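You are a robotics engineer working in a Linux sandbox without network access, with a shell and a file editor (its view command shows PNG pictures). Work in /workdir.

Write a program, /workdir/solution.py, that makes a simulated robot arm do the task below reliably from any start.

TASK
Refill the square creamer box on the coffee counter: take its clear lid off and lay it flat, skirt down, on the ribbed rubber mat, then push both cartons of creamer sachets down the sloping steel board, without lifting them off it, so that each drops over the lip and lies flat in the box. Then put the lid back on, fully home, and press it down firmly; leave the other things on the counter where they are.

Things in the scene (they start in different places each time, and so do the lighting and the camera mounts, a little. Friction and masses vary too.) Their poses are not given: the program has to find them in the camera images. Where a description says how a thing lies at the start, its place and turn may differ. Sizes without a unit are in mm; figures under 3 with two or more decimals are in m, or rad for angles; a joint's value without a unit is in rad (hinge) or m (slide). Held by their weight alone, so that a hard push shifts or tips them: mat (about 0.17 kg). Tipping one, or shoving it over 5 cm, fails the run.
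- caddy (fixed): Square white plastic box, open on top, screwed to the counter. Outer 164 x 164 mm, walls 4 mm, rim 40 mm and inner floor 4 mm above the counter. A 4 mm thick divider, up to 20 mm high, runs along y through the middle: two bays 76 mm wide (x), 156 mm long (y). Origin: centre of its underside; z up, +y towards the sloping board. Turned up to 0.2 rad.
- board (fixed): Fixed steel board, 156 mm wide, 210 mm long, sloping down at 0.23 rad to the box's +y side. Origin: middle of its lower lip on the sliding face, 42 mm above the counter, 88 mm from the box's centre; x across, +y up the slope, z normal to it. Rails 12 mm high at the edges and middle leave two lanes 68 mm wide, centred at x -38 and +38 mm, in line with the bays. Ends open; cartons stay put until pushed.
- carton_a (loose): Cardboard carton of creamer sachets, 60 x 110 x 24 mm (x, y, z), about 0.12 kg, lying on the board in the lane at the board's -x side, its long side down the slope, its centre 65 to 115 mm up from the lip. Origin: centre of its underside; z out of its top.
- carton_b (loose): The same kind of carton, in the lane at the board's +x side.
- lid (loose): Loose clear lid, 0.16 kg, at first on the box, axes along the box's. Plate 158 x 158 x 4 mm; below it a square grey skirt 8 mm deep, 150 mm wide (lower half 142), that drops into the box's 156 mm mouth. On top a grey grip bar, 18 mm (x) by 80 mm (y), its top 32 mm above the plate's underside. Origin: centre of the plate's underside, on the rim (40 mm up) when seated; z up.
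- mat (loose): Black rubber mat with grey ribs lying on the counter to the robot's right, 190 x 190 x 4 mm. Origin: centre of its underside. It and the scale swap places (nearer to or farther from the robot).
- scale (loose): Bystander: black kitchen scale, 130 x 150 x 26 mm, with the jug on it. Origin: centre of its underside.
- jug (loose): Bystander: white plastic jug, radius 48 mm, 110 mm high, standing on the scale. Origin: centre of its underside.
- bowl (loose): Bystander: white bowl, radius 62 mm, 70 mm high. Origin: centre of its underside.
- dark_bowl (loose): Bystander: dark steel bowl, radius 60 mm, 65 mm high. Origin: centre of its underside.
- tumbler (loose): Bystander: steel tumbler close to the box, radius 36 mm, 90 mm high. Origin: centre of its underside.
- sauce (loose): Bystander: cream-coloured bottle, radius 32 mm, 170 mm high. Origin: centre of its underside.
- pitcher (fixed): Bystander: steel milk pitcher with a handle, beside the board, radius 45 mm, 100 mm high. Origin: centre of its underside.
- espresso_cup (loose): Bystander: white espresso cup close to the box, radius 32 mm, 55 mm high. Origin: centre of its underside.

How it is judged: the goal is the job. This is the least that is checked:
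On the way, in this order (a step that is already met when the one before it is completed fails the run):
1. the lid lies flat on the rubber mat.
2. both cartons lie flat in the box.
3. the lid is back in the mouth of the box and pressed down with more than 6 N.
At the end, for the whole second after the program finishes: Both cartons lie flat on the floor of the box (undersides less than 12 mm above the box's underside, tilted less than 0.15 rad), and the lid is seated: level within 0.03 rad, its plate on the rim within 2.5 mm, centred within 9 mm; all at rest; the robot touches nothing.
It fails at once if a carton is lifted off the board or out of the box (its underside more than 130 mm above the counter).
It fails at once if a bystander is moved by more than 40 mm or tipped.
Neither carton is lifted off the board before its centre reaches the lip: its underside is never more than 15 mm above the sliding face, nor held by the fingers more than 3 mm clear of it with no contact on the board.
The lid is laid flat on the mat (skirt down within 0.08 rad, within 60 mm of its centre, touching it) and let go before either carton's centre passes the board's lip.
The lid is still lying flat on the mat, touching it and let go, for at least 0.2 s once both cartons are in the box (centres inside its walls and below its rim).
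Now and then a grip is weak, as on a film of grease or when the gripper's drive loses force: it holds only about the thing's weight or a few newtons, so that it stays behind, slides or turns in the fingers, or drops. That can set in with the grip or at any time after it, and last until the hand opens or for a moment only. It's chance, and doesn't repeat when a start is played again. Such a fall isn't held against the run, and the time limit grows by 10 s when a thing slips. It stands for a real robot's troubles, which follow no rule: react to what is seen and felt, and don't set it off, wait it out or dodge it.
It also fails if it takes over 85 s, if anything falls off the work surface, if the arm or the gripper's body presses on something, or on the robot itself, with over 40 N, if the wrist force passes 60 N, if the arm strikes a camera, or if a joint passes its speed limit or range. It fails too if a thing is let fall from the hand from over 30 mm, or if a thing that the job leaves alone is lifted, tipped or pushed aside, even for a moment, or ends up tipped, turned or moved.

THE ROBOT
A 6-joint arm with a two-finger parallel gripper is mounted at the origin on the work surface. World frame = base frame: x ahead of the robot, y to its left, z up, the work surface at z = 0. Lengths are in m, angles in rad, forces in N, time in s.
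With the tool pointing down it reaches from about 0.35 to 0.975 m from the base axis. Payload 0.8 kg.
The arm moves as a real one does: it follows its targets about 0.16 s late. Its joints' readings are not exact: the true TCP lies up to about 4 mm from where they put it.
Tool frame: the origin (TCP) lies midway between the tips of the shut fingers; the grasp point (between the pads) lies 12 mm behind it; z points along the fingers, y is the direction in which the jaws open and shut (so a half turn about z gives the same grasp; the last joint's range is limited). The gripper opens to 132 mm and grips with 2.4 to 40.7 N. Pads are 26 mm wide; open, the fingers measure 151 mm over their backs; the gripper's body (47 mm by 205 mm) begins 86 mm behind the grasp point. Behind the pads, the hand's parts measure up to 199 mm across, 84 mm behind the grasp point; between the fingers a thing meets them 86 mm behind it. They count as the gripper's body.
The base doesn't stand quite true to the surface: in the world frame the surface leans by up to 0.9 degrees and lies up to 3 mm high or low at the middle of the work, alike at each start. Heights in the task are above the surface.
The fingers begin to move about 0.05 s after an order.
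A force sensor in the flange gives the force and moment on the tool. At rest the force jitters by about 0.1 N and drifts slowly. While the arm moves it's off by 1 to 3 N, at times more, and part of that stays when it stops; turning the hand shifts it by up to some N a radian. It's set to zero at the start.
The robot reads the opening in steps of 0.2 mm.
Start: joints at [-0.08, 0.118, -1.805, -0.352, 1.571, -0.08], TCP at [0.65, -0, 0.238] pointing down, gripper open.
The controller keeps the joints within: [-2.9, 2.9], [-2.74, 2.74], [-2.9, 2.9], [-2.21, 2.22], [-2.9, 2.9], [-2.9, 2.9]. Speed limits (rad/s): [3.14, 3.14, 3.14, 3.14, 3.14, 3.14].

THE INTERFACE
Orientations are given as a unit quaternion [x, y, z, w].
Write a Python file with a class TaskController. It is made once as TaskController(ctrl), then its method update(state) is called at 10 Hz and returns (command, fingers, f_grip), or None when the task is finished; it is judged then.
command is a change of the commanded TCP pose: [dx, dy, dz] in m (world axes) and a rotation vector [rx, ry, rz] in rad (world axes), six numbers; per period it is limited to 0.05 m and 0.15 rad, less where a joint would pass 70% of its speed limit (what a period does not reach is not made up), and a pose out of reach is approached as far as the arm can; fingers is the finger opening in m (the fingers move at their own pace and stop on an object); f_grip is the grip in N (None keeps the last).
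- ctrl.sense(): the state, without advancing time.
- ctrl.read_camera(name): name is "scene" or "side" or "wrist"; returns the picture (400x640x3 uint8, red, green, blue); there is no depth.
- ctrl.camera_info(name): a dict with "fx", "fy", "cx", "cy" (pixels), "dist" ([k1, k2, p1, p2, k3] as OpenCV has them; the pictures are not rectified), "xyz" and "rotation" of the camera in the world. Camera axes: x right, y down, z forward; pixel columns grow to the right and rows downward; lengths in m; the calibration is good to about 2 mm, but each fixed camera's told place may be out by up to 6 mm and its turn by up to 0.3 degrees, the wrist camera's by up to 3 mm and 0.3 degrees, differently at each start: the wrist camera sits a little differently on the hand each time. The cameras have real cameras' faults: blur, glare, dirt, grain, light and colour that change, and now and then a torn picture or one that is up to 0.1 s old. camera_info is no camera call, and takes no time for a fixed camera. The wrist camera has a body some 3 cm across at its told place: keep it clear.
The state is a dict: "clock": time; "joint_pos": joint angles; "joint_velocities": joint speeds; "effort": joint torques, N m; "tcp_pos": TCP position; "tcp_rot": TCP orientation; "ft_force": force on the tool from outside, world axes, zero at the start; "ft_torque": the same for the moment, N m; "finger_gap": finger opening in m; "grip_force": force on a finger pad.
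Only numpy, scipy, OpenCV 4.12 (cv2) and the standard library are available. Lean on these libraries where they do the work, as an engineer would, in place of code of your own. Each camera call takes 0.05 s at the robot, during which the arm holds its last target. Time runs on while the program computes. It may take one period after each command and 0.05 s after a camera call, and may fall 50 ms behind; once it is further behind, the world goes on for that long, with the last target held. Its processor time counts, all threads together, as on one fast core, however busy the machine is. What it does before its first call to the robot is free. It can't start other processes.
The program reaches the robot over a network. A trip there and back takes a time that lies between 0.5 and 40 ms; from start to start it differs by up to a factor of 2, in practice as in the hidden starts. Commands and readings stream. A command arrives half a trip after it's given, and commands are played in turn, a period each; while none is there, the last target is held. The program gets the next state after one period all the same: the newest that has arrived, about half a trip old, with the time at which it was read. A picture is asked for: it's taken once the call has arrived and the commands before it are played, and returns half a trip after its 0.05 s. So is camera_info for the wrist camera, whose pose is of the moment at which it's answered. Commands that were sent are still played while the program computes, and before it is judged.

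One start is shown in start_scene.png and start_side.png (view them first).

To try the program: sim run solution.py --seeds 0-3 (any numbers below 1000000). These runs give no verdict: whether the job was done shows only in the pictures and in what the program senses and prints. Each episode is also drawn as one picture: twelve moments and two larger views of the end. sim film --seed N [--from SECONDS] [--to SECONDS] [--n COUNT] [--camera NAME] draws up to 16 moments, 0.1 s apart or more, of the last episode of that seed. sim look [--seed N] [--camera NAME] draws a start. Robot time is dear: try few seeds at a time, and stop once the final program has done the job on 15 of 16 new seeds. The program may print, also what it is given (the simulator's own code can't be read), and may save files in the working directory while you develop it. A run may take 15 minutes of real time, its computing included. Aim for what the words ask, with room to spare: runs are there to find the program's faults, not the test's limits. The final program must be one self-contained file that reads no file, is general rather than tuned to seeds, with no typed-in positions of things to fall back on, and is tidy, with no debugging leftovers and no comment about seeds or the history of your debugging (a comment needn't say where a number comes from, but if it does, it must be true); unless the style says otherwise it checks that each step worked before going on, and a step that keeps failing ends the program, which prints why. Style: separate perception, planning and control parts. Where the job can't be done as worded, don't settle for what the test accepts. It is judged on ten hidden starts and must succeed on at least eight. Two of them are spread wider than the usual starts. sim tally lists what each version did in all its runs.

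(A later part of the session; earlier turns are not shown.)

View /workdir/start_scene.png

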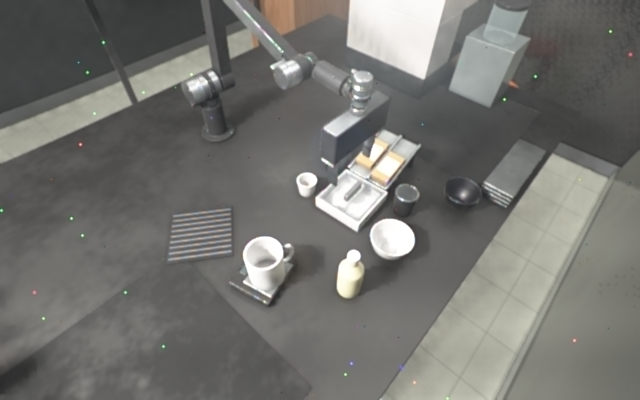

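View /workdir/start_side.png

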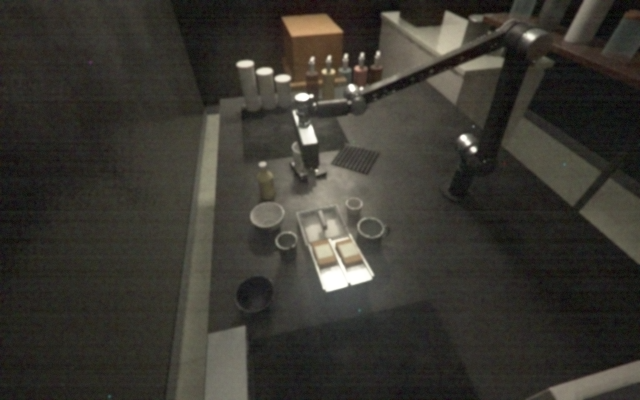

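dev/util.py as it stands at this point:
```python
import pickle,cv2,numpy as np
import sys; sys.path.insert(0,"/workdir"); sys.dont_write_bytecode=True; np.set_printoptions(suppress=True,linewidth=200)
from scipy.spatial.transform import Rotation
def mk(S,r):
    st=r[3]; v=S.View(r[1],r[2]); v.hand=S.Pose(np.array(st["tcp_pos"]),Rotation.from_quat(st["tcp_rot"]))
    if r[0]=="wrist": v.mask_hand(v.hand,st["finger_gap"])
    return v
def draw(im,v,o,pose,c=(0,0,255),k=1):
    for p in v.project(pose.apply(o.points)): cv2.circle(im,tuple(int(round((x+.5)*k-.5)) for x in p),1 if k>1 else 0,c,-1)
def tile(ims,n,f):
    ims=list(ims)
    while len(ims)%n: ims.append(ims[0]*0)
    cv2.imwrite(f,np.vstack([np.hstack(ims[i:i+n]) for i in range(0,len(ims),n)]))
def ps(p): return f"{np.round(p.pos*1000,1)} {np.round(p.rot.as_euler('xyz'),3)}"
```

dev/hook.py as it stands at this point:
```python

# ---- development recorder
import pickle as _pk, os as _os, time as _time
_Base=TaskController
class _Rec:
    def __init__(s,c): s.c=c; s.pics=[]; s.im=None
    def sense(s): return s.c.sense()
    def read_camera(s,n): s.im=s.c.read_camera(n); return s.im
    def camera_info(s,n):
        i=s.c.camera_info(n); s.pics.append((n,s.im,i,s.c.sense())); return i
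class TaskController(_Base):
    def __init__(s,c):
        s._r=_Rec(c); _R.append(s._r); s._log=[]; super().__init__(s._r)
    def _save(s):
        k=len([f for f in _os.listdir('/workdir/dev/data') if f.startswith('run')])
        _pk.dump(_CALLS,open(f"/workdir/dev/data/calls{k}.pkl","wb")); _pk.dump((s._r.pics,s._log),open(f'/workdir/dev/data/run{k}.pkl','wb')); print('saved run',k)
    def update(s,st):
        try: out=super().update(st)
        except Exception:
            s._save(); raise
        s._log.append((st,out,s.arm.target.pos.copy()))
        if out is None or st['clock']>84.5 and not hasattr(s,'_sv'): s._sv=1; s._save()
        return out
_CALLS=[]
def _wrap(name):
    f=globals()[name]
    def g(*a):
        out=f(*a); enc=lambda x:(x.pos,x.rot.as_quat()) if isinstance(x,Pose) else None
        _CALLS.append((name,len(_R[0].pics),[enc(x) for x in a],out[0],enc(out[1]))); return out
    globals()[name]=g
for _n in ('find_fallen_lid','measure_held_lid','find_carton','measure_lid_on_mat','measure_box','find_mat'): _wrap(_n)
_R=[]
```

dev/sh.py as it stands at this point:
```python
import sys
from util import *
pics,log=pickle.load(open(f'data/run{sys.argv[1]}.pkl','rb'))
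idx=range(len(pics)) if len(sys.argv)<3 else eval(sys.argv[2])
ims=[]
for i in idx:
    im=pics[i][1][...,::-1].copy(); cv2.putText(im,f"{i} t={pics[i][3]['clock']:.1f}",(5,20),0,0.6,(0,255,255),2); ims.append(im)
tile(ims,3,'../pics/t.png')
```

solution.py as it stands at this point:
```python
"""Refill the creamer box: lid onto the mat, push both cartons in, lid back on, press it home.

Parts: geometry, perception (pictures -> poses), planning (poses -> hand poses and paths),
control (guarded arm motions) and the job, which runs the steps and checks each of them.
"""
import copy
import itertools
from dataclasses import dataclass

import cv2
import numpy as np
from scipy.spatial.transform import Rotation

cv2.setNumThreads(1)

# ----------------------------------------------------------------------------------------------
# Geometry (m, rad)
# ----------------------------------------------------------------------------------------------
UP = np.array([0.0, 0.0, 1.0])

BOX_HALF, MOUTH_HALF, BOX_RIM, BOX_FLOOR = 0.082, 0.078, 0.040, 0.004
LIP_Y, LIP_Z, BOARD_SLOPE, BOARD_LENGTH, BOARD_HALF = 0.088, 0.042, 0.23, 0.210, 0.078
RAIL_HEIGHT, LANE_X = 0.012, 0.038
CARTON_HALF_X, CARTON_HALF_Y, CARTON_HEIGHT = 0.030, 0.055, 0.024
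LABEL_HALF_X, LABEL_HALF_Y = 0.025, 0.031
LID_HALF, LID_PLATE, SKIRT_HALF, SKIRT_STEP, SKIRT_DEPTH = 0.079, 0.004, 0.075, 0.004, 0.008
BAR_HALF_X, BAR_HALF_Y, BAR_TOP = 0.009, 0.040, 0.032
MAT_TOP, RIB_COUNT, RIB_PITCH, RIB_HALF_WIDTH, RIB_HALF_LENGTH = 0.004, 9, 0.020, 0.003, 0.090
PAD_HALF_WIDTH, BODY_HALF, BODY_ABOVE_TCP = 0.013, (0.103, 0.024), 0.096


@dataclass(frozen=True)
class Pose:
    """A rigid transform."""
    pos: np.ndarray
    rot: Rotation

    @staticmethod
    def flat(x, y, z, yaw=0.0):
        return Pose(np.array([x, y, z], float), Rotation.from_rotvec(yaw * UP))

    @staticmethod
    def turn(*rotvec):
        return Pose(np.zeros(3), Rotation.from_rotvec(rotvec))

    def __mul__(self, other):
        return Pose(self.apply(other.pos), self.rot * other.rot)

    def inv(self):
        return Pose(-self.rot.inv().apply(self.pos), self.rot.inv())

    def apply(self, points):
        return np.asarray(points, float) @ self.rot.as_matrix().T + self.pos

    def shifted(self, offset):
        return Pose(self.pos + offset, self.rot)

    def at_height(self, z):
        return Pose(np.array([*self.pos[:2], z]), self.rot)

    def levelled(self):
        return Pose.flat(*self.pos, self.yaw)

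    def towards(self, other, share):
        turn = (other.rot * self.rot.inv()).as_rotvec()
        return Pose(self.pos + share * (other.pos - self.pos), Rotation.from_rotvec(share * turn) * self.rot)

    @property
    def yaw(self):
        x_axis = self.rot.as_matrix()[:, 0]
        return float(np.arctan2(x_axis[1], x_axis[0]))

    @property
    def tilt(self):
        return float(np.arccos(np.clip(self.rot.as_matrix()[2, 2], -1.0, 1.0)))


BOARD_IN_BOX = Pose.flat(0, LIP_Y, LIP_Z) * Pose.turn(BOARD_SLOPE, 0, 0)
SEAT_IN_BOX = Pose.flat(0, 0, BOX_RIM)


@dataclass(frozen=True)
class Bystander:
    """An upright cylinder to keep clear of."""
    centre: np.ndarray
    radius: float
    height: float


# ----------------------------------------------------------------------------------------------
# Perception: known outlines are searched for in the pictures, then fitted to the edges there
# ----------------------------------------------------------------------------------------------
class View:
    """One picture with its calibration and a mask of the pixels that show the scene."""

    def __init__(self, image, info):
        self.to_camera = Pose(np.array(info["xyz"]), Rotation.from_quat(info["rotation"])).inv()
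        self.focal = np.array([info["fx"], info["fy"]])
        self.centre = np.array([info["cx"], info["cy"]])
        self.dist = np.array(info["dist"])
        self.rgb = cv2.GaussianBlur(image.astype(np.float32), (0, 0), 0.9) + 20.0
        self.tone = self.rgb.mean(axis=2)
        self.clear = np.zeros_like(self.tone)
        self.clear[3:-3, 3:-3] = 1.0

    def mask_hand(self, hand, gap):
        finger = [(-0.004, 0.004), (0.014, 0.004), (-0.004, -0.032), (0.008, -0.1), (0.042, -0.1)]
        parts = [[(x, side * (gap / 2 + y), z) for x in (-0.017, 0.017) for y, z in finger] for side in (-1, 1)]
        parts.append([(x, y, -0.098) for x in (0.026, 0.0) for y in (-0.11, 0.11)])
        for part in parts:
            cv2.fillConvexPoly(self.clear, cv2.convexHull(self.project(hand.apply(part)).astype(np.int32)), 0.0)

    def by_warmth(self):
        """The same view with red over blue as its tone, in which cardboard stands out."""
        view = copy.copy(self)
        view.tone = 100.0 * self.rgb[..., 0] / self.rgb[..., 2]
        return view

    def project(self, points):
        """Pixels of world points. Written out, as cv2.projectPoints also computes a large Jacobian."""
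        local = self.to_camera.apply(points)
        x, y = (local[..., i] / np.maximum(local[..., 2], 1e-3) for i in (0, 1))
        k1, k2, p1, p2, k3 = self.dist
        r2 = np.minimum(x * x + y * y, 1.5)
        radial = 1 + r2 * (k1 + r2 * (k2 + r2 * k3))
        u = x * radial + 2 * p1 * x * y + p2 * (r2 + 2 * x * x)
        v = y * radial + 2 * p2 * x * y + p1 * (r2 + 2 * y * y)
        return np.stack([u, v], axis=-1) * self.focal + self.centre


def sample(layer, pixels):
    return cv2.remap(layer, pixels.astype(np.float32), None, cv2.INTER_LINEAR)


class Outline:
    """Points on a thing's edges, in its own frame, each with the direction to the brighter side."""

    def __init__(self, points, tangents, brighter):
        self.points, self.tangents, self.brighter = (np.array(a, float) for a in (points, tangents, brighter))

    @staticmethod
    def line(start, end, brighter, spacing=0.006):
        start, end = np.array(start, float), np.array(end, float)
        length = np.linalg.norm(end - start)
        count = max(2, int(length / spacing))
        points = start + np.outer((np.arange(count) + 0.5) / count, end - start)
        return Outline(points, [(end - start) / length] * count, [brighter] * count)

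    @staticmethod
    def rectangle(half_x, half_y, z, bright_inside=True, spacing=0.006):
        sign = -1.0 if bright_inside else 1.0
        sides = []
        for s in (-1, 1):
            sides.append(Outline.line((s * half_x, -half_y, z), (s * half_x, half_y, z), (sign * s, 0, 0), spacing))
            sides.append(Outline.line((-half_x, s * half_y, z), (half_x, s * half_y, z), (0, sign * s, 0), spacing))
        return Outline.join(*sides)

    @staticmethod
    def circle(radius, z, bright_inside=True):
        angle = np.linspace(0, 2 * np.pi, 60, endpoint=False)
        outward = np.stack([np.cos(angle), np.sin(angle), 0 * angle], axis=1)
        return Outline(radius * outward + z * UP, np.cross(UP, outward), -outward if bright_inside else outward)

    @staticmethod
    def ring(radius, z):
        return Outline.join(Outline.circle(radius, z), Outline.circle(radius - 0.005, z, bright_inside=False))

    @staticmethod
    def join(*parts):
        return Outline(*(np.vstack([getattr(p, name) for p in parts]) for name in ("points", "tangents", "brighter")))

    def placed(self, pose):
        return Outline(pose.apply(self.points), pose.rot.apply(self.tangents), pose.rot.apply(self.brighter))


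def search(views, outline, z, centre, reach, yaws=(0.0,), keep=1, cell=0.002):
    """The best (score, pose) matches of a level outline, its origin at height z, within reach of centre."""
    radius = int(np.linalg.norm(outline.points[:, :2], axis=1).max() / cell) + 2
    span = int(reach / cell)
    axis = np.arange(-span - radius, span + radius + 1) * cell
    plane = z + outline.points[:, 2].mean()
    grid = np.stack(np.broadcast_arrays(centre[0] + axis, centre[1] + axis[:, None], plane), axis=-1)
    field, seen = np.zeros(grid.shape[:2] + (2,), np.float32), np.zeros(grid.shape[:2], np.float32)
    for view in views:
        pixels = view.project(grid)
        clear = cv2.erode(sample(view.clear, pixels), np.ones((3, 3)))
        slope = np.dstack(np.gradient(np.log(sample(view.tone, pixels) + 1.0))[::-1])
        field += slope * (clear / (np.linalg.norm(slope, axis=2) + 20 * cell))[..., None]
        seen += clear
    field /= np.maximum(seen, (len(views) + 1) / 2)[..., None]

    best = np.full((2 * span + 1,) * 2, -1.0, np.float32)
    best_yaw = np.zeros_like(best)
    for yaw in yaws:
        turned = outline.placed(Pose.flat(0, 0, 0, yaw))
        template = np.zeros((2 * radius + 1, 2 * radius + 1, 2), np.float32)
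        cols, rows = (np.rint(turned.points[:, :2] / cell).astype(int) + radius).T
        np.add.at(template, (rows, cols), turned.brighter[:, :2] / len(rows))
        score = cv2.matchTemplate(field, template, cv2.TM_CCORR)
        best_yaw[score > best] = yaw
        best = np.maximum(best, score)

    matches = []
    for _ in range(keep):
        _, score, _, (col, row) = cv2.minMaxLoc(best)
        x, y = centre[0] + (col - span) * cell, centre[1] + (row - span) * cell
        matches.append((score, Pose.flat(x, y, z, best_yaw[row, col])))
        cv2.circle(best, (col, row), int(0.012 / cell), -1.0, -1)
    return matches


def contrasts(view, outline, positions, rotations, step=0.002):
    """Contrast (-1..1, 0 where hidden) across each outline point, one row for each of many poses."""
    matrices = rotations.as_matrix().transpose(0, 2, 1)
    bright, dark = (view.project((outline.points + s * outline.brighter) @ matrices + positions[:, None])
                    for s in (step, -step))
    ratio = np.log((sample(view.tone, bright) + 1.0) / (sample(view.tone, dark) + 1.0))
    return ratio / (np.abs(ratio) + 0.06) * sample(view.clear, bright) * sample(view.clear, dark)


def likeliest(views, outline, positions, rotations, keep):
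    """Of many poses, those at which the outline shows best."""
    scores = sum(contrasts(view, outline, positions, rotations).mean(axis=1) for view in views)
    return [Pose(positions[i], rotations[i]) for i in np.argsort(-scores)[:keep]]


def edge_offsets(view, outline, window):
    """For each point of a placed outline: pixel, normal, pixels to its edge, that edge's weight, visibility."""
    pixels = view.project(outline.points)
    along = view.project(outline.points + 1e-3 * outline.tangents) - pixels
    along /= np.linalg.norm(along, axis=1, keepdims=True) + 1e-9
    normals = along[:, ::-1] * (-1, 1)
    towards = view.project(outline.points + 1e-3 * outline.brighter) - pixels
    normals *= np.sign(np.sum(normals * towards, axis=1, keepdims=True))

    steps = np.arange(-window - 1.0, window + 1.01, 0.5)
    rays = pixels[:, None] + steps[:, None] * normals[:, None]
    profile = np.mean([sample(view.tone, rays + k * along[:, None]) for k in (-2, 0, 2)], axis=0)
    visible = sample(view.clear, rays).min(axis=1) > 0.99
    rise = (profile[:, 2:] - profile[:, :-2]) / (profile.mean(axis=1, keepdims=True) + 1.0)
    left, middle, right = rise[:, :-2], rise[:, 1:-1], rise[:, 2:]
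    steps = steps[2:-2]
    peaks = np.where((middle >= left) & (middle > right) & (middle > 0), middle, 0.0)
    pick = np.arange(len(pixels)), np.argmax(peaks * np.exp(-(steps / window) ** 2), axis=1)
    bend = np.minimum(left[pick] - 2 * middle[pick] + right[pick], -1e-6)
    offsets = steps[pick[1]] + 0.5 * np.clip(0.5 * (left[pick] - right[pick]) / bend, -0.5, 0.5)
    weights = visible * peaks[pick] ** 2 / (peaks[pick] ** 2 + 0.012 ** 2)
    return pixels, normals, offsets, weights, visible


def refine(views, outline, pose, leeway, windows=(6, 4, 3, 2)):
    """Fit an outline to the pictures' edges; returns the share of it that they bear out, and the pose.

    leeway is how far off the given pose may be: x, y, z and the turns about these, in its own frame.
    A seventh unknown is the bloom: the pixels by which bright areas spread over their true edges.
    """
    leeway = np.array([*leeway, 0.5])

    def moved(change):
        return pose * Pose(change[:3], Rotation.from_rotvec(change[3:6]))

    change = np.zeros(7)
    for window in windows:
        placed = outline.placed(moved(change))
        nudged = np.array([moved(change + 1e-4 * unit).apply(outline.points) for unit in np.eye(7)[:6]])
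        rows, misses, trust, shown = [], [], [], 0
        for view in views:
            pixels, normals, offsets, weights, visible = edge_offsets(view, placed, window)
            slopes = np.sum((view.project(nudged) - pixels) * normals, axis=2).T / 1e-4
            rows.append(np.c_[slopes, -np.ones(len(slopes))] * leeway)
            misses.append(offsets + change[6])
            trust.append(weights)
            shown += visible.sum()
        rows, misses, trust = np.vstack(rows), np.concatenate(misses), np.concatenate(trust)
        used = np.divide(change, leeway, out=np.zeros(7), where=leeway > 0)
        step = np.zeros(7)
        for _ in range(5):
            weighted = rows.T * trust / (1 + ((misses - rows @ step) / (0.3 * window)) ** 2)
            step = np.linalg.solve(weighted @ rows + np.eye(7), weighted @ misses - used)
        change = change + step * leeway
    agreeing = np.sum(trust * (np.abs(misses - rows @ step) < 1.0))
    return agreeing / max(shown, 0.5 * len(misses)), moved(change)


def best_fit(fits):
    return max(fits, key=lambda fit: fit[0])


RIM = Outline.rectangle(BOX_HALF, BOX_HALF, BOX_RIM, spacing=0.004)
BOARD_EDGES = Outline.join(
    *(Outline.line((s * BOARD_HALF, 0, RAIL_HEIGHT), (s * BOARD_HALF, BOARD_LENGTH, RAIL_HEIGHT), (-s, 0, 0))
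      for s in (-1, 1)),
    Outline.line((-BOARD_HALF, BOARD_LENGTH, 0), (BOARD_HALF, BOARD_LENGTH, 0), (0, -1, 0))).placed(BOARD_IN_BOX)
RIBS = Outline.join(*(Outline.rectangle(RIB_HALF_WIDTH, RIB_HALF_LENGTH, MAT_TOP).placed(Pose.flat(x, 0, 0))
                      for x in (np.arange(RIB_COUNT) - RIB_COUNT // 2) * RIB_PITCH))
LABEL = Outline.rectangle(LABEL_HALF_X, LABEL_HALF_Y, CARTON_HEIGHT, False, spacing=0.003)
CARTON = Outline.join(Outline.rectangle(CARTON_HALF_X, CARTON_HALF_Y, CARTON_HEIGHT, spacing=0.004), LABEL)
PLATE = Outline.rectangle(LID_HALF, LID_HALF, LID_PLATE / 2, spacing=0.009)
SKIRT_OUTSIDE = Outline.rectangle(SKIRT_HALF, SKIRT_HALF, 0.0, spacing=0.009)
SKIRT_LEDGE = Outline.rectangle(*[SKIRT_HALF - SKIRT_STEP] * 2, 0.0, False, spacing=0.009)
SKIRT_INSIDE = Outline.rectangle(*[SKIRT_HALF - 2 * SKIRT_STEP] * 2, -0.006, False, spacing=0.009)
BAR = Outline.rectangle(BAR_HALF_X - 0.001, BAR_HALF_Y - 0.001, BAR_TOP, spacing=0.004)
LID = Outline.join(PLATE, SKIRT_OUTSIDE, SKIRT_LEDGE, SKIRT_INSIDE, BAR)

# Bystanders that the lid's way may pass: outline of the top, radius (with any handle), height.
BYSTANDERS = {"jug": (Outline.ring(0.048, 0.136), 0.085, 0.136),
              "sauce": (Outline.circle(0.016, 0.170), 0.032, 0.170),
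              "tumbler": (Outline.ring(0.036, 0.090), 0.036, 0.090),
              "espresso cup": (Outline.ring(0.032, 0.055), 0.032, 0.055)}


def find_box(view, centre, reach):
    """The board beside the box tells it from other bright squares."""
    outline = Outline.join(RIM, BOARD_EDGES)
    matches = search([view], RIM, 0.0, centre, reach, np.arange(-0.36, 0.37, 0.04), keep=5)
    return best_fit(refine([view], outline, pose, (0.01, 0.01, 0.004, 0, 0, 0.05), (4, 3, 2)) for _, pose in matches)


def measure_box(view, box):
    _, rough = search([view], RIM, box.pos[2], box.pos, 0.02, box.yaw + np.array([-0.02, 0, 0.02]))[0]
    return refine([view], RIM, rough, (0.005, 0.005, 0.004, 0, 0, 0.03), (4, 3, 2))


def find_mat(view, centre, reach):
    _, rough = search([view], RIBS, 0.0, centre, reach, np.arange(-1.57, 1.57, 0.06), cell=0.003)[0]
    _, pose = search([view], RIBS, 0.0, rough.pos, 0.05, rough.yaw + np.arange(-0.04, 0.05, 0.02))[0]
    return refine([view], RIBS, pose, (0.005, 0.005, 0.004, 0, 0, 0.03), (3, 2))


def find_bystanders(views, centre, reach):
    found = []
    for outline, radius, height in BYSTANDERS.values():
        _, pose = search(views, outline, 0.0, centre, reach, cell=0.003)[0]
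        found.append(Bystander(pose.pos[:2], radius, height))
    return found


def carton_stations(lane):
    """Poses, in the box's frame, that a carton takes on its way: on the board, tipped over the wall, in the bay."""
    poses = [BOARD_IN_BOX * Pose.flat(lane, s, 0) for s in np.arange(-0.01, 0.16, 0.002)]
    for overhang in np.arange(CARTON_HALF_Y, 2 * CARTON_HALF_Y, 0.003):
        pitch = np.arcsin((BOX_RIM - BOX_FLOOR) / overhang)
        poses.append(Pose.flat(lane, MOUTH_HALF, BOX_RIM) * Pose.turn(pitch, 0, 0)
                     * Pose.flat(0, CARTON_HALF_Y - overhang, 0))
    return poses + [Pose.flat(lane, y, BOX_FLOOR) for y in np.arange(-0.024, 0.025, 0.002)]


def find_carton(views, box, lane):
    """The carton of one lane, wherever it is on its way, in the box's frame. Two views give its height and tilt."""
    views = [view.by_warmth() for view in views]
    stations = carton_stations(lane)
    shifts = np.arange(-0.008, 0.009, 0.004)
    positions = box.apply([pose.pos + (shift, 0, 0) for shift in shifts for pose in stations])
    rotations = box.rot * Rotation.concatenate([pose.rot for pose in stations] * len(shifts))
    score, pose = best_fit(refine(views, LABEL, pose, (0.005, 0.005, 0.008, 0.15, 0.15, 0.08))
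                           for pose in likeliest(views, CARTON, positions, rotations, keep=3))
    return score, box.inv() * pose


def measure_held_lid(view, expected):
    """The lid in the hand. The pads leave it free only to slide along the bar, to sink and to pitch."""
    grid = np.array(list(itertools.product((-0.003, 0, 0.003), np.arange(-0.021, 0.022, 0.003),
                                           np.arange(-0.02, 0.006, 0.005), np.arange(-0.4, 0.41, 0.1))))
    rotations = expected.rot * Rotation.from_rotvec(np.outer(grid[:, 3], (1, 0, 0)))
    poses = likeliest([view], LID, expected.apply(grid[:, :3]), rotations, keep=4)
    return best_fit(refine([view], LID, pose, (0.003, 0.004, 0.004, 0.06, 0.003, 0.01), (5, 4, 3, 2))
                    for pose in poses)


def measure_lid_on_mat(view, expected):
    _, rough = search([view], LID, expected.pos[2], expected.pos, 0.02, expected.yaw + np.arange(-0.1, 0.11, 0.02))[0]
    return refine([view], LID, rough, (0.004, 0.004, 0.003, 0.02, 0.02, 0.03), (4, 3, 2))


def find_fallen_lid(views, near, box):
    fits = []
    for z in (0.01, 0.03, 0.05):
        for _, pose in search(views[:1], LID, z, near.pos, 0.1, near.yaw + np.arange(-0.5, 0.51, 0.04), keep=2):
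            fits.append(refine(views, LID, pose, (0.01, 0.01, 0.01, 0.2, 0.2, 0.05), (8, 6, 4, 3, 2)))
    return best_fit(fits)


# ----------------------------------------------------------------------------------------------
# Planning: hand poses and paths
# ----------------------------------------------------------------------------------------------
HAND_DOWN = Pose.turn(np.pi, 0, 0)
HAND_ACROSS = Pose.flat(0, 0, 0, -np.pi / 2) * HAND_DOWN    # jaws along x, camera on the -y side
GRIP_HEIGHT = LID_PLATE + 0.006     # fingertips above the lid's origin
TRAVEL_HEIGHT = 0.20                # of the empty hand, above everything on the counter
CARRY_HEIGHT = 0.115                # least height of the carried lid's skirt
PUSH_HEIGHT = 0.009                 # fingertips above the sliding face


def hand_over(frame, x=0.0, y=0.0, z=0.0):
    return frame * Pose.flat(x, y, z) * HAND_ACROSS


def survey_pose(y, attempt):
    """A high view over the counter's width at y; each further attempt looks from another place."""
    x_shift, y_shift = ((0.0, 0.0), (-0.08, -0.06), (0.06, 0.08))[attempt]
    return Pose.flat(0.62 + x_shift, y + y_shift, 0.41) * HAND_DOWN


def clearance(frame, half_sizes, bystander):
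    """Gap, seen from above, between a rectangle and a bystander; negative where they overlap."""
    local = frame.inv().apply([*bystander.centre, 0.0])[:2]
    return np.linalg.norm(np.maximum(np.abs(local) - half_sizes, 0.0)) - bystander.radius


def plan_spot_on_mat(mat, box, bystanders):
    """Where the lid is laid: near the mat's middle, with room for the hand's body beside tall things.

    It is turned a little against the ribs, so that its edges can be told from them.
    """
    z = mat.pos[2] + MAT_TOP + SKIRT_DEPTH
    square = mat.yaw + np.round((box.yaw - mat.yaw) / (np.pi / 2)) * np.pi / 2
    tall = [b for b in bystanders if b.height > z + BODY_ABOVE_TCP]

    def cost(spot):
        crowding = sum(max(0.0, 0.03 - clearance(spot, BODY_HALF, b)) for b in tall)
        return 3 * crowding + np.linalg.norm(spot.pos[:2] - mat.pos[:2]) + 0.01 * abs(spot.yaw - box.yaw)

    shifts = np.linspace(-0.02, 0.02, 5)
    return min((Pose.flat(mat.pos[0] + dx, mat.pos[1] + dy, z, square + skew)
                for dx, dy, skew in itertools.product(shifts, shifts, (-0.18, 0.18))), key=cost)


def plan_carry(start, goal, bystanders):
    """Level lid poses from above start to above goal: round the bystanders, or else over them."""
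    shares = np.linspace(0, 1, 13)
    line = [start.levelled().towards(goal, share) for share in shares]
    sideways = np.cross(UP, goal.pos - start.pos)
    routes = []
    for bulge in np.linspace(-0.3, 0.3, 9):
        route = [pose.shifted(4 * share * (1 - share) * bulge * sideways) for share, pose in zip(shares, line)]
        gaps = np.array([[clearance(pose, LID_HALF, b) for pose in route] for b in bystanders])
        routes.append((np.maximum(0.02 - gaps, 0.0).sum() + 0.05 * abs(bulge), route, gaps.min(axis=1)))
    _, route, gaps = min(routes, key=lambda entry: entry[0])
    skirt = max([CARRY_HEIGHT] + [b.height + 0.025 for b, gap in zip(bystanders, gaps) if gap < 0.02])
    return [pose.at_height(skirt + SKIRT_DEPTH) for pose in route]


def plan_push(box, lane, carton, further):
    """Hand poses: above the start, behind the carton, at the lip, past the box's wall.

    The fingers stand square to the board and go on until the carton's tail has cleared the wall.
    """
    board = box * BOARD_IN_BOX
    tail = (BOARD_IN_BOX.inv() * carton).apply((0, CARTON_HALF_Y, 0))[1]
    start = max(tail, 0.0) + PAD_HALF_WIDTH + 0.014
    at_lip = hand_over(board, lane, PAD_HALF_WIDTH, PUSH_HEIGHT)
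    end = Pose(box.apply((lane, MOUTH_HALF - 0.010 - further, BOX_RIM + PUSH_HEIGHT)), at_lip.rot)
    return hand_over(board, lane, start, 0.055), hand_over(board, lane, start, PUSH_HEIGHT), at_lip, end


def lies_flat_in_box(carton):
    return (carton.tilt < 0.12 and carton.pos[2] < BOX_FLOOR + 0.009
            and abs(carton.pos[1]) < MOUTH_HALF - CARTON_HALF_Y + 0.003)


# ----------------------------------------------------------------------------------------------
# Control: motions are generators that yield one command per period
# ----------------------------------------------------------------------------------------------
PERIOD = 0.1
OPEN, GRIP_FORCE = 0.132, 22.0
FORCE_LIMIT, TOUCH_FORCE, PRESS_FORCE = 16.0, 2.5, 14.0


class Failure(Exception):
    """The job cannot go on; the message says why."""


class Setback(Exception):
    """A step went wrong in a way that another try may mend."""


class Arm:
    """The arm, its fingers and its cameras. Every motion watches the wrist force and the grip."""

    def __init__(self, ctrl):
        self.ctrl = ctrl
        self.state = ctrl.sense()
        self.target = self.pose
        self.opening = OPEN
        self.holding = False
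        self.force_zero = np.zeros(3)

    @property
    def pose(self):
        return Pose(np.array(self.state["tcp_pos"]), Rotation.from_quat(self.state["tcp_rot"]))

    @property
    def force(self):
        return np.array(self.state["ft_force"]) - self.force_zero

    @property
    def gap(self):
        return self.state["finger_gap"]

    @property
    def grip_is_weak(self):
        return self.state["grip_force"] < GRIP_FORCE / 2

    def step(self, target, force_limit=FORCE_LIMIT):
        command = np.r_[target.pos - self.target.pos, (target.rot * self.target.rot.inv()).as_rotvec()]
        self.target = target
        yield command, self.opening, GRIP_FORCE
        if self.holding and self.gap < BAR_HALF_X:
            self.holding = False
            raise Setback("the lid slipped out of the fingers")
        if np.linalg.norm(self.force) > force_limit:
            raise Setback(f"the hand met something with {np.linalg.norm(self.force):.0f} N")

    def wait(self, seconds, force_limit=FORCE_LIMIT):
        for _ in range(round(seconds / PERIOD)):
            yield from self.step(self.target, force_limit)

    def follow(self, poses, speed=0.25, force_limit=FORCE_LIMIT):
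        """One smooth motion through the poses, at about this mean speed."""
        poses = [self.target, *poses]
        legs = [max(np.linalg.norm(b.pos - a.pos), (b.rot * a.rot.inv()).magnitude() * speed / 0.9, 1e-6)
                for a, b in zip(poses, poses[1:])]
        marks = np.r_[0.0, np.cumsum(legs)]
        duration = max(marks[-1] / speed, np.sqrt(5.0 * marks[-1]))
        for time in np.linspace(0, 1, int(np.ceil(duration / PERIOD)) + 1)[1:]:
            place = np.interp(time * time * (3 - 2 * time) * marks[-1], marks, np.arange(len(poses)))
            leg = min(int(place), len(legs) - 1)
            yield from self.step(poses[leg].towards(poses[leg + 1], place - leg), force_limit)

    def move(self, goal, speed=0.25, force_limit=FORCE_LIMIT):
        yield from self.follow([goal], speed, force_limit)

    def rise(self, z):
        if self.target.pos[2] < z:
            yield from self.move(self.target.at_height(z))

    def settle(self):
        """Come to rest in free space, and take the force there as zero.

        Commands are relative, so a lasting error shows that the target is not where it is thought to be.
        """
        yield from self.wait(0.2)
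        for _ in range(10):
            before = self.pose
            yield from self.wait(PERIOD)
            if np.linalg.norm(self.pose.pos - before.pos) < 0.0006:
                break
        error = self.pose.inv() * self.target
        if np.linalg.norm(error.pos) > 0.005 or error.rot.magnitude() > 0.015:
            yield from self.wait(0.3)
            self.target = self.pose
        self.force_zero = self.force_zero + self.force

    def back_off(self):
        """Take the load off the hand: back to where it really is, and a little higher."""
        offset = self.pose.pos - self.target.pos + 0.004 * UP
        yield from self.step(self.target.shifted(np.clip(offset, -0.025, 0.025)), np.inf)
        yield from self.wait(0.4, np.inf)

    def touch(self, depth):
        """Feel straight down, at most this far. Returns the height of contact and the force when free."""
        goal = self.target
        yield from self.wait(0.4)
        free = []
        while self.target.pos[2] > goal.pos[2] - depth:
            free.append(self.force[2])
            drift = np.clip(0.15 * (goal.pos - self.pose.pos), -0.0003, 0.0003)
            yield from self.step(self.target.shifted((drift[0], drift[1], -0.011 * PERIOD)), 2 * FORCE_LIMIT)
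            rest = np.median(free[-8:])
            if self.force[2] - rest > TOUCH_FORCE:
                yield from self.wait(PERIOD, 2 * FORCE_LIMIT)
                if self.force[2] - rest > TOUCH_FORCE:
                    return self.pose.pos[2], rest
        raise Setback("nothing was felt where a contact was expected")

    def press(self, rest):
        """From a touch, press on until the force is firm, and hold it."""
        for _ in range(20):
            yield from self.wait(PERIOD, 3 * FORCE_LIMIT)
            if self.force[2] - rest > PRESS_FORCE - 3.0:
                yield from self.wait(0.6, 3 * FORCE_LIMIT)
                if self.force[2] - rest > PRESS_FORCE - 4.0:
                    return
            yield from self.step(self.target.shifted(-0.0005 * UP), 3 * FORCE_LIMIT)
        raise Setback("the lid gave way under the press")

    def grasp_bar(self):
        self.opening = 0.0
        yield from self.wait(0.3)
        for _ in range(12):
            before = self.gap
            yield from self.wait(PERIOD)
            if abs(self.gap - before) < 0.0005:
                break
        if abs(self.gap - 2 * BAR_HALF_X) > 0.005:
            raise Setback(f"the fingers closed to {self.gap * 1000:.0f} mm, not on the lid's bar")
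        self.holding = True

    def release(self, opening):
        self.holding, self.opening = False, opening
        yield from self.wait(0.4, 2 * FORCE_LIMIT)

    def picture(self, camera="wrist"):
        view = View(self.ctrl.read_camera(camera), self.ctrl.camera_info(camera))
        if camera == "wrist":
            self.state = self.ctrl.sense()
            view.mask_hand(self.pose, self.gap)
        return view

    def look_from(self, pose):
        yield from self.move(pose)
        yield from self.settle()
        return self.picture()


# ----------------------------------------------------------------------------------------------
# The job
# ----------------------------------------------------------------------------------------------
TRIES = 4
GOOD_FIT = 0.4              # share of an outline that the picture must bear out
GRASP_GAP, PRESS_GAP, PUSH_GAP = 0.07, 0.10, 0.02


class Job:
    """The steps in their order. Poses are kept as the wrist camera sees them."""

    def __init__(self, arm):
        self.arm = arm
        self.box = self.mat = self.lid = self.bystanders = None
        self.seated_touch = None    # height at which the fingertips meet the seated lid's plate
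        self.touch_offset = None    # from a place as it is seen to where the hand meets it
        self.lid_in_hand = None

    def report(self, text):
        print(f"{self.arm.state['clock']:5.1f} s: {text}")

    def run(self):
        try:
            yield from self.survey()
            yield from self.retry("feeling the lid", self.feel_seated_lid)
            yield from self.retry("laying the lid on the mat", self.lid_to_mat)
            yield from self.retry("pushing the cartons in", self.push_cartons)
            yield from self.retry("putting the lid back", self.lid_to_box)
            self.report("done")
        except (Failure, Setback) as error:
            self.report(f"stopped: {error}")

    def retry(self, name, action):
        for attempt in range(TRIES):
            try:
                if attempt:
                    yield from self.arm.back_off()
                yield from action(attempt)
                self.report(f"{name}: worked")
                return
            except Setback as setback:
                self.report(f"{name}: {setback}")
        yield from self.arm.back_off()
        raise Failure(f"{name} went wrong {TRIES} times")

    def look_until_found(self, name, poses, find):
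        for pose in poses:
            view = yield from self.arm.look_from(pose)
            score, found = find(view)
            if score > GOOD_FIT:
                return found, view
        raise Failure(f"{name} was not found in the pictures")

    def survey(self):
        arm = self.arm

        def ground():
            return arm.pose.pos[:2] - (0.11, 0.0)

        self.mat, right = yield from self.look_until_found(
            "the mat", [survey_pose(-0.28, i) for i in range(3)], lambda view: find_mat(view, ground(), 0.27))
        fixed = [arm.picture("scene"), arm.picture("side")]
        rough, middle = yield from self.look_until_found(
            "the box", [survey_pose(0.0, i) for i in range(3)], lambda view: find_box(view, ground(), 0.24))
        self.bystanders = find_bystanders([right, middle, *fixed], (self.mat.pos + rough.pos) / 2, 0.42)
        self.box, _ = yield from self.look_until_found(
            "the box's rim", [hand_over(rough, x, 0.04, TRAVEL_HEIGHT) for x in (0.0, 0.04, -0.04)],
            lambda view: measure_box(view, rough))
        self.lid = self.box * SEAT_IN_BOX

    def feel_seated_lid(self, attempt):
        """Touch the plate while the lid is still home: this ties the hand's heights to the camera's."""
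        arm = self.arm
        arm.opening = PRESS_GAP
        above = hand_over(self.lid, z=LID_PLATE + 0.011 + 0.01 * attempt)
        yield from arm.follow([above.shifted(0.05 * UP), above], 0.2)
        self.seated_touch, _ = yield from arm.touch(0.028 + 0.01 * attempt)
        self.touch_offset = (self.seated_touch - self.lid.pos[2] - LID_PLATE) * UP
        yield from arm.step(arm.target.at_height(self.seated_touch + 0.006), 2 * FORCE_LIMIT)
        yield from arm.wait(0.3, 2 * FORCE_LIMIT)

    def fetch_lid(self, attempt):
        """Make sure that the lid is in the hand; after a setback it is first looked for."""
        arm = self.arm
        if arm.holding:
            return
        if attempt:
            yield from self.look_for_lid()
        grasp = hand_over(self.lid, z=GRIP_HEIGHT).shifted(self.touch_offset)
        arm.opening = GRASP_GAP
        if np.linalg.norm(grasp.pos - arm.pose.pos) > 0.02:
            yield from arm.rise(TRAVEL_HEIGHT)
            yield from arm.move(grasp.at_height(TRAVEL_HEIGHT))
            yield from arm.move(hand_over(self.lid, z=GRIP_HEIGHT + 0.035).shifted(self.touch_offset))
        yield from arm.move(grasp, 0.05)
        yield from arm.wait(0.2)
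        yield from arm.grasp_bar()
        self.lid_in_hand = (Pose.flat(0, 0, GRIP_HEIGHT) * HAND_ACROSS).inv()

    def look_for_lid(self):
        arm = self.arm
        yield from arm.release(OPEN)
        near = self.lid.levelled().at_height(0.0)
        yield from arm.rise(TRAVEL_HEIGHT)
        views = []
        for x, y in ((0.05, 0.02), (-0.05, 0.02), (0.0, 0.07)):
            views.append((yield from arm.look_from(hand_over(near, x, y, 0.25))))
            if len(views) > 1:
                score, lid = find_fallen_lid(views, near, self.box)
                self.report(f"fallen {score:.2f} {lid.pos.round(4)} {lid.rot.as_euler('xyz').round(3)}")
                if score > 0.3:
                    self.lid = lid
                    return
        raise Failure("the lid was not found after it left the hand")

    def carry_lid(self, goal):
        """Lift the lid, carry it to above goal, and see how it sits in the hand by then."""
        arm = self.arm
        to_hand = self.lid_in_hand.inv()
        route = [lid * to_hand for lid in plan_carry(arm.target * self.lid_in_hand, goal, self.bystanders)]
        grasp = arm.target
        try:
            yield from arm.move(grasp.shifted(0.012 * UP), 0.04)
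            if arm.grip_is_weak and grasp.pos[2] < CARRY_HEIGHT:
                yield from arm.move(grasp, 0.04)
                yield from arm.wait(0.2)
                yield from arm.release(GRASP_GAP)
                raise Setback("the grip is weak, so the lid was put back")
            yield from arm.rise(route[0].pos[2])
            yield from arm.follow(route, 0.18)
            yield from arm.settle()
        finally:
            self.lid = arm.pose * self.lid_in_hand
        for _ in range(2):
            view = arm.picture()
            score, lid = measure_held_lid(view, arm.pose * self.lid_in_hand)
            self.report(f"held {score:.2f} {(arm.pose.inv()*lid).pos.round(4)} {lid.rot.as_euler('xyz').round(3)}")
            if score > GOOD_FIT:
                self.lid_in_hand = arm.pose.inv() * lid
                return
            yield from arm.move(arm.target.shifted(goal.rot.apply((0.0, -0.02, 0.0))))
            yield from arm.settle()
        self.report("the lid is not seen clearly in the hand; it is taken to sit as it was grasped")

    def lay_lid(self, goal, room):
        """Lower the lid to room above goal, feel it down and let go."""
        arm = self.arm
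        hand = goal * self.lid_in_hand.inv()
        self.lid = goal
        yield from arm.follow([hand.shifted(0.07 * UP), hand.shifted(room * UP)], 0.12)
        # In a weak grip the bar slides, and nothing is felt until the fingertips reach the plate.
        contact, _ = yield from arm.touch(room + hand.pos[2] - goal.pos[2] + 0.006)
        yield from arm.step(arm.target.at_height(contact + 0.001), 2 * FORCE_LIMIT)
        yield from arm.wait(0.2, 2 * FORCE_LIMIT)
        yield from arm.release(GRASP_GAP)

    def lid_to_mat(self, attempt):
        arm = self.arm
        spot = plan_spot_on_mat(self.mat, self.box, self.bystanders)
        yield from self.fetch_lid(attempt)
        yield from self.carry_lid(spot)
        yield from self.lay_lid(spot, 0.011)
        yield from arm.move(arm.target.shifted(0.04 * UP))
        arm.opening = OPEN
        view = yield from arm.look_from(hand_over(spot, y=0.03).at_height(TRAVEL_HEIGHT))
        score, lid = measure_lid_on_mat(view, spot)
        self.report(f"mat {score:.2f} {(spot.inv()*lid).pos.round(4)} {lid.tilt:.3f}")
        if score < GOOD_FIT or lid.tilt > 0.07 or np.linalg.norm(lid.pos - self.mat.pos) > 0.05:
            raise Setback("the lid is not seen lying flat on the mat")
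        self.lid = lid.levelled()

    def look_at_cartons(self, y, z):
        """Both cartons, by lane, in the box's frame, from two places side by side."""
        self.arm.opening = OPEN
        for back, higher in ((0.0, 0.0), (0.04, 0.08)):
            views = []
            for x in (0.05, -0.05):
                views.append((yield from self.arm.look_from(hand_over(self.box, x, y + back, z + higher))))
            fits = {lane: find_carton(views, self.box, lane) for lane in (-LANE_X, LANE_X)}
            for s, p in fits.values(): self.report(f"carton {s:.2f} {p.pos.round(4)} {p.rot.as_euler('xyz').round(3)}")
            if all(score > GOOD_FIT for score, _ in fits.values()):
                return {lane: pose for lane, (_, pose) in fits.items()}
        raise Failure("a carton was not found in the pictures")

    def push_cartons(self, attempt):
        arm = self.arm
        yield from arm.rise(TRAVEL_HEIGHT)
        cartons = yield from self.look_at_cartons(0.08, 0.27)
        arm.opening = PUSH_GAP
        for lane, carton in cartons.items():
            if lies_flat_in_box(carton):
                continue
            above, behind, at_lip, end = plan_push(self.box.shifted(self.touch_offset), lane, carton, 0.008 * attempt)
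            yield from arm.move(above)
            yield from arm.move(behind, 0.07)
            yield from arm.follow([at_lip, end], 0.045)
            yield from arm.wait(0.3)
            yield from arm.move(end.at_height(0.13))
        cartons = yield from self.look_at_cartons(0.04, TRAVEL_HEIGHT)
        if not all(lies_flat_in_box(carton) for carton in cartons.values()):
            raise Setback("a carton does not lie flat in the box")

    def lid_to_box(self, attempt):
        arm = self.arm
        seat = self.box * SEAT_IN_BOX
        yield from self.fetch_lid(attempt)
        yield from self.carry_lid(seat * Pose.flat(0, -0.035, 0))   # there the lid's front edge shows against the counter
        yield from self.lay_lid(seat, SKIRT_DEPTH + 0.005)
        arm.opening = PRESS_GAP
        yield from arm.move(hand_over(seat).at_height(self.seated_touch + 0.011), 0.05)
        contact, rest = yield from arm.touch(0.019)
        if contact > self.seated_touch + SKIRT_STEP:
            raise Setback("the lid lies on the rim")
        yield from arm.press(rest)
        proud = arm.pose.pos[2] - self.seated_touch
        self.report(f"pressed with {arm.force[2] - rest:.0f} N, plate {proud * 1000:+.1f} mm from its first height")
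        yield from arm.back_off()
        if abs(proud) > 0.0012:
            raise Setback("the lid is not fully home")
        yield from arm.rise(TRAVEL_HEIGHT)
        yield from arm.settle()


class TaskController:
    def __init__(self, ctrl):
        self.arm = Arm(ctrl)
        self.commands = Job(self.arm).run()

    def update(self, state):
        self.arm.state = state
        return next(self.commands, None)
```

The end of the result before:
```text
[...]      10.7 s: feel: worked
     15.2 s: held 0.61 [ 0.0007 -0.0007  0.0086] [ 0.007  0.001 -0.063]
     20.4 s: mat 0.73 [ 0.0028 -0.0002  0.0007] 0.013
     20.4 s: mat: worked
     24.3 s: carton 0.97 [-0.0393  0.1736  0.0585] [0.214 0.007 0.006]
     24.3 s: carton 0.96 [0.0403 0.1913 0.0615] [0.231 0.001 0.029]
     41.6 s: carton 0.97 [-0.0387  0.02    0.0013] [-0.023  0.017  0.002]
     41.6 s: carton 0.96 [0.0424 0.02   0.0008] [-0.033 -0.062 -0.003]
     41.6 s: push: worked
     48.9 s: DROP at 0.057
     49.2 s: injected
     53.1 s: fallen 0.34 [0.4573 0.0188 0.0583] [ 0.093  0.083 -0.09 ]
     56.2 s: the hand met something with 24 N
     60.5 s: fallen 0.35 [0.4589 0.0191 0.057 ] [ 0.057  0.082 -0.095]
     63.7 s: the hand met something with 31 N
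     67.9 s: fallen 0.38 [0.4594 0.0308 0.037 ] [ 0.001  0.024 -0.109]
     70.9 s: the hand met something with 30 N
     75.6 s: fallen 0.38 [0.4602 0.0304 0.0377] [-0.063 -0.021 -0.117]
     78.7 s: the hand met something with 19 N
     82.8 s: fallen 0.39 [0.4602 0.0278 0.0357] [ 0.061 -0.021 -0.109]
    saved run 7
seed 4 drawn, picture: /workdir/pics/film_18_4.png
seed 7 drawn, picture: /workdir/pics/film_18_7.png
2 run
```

```bash
cd /workdir/dev; cat > fd.py <<'E'
from util import *
import solution as S
def dec(e): return S.Pose(e[0],Rotation.from_quat(e[1]))
def cases(runs):
    for k in runs:
        pics,log=pickle.load(open(f'data/run{k}.pkl','rb')); calls=pickle.load(open(f'data/calls{k}.pkl','rb')); last=-9
        for name,n,args,s,p in calls:
            if name=='find_fallen_lid' and n!=last+1:
                last=n; yield k,pics[n-2:n],dec(args[1]),dec(args[2]),dec(p)
if __name__=='__main__':
    ims=[]
    for k,ps_,near,box,lid in cases(eval(sys.argv[1])):
        im=ps_[0][1][...,::-1].copy(); v=mk(S,ps_[0]); draw(im,v,S.LID,lid); im=im[:300,170:570].copy(); cv2.putText(im,f"{len(ims)} r{k} {ps_[0][3]['clock']:.0f}",(5,20),0,0.6,(0,255,255),2); ims.append(im)
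    tile(ims,5,'../pics/t.png')
E
python3 fd.py 5,6,7,8
```

View /workdir/pics/t.png

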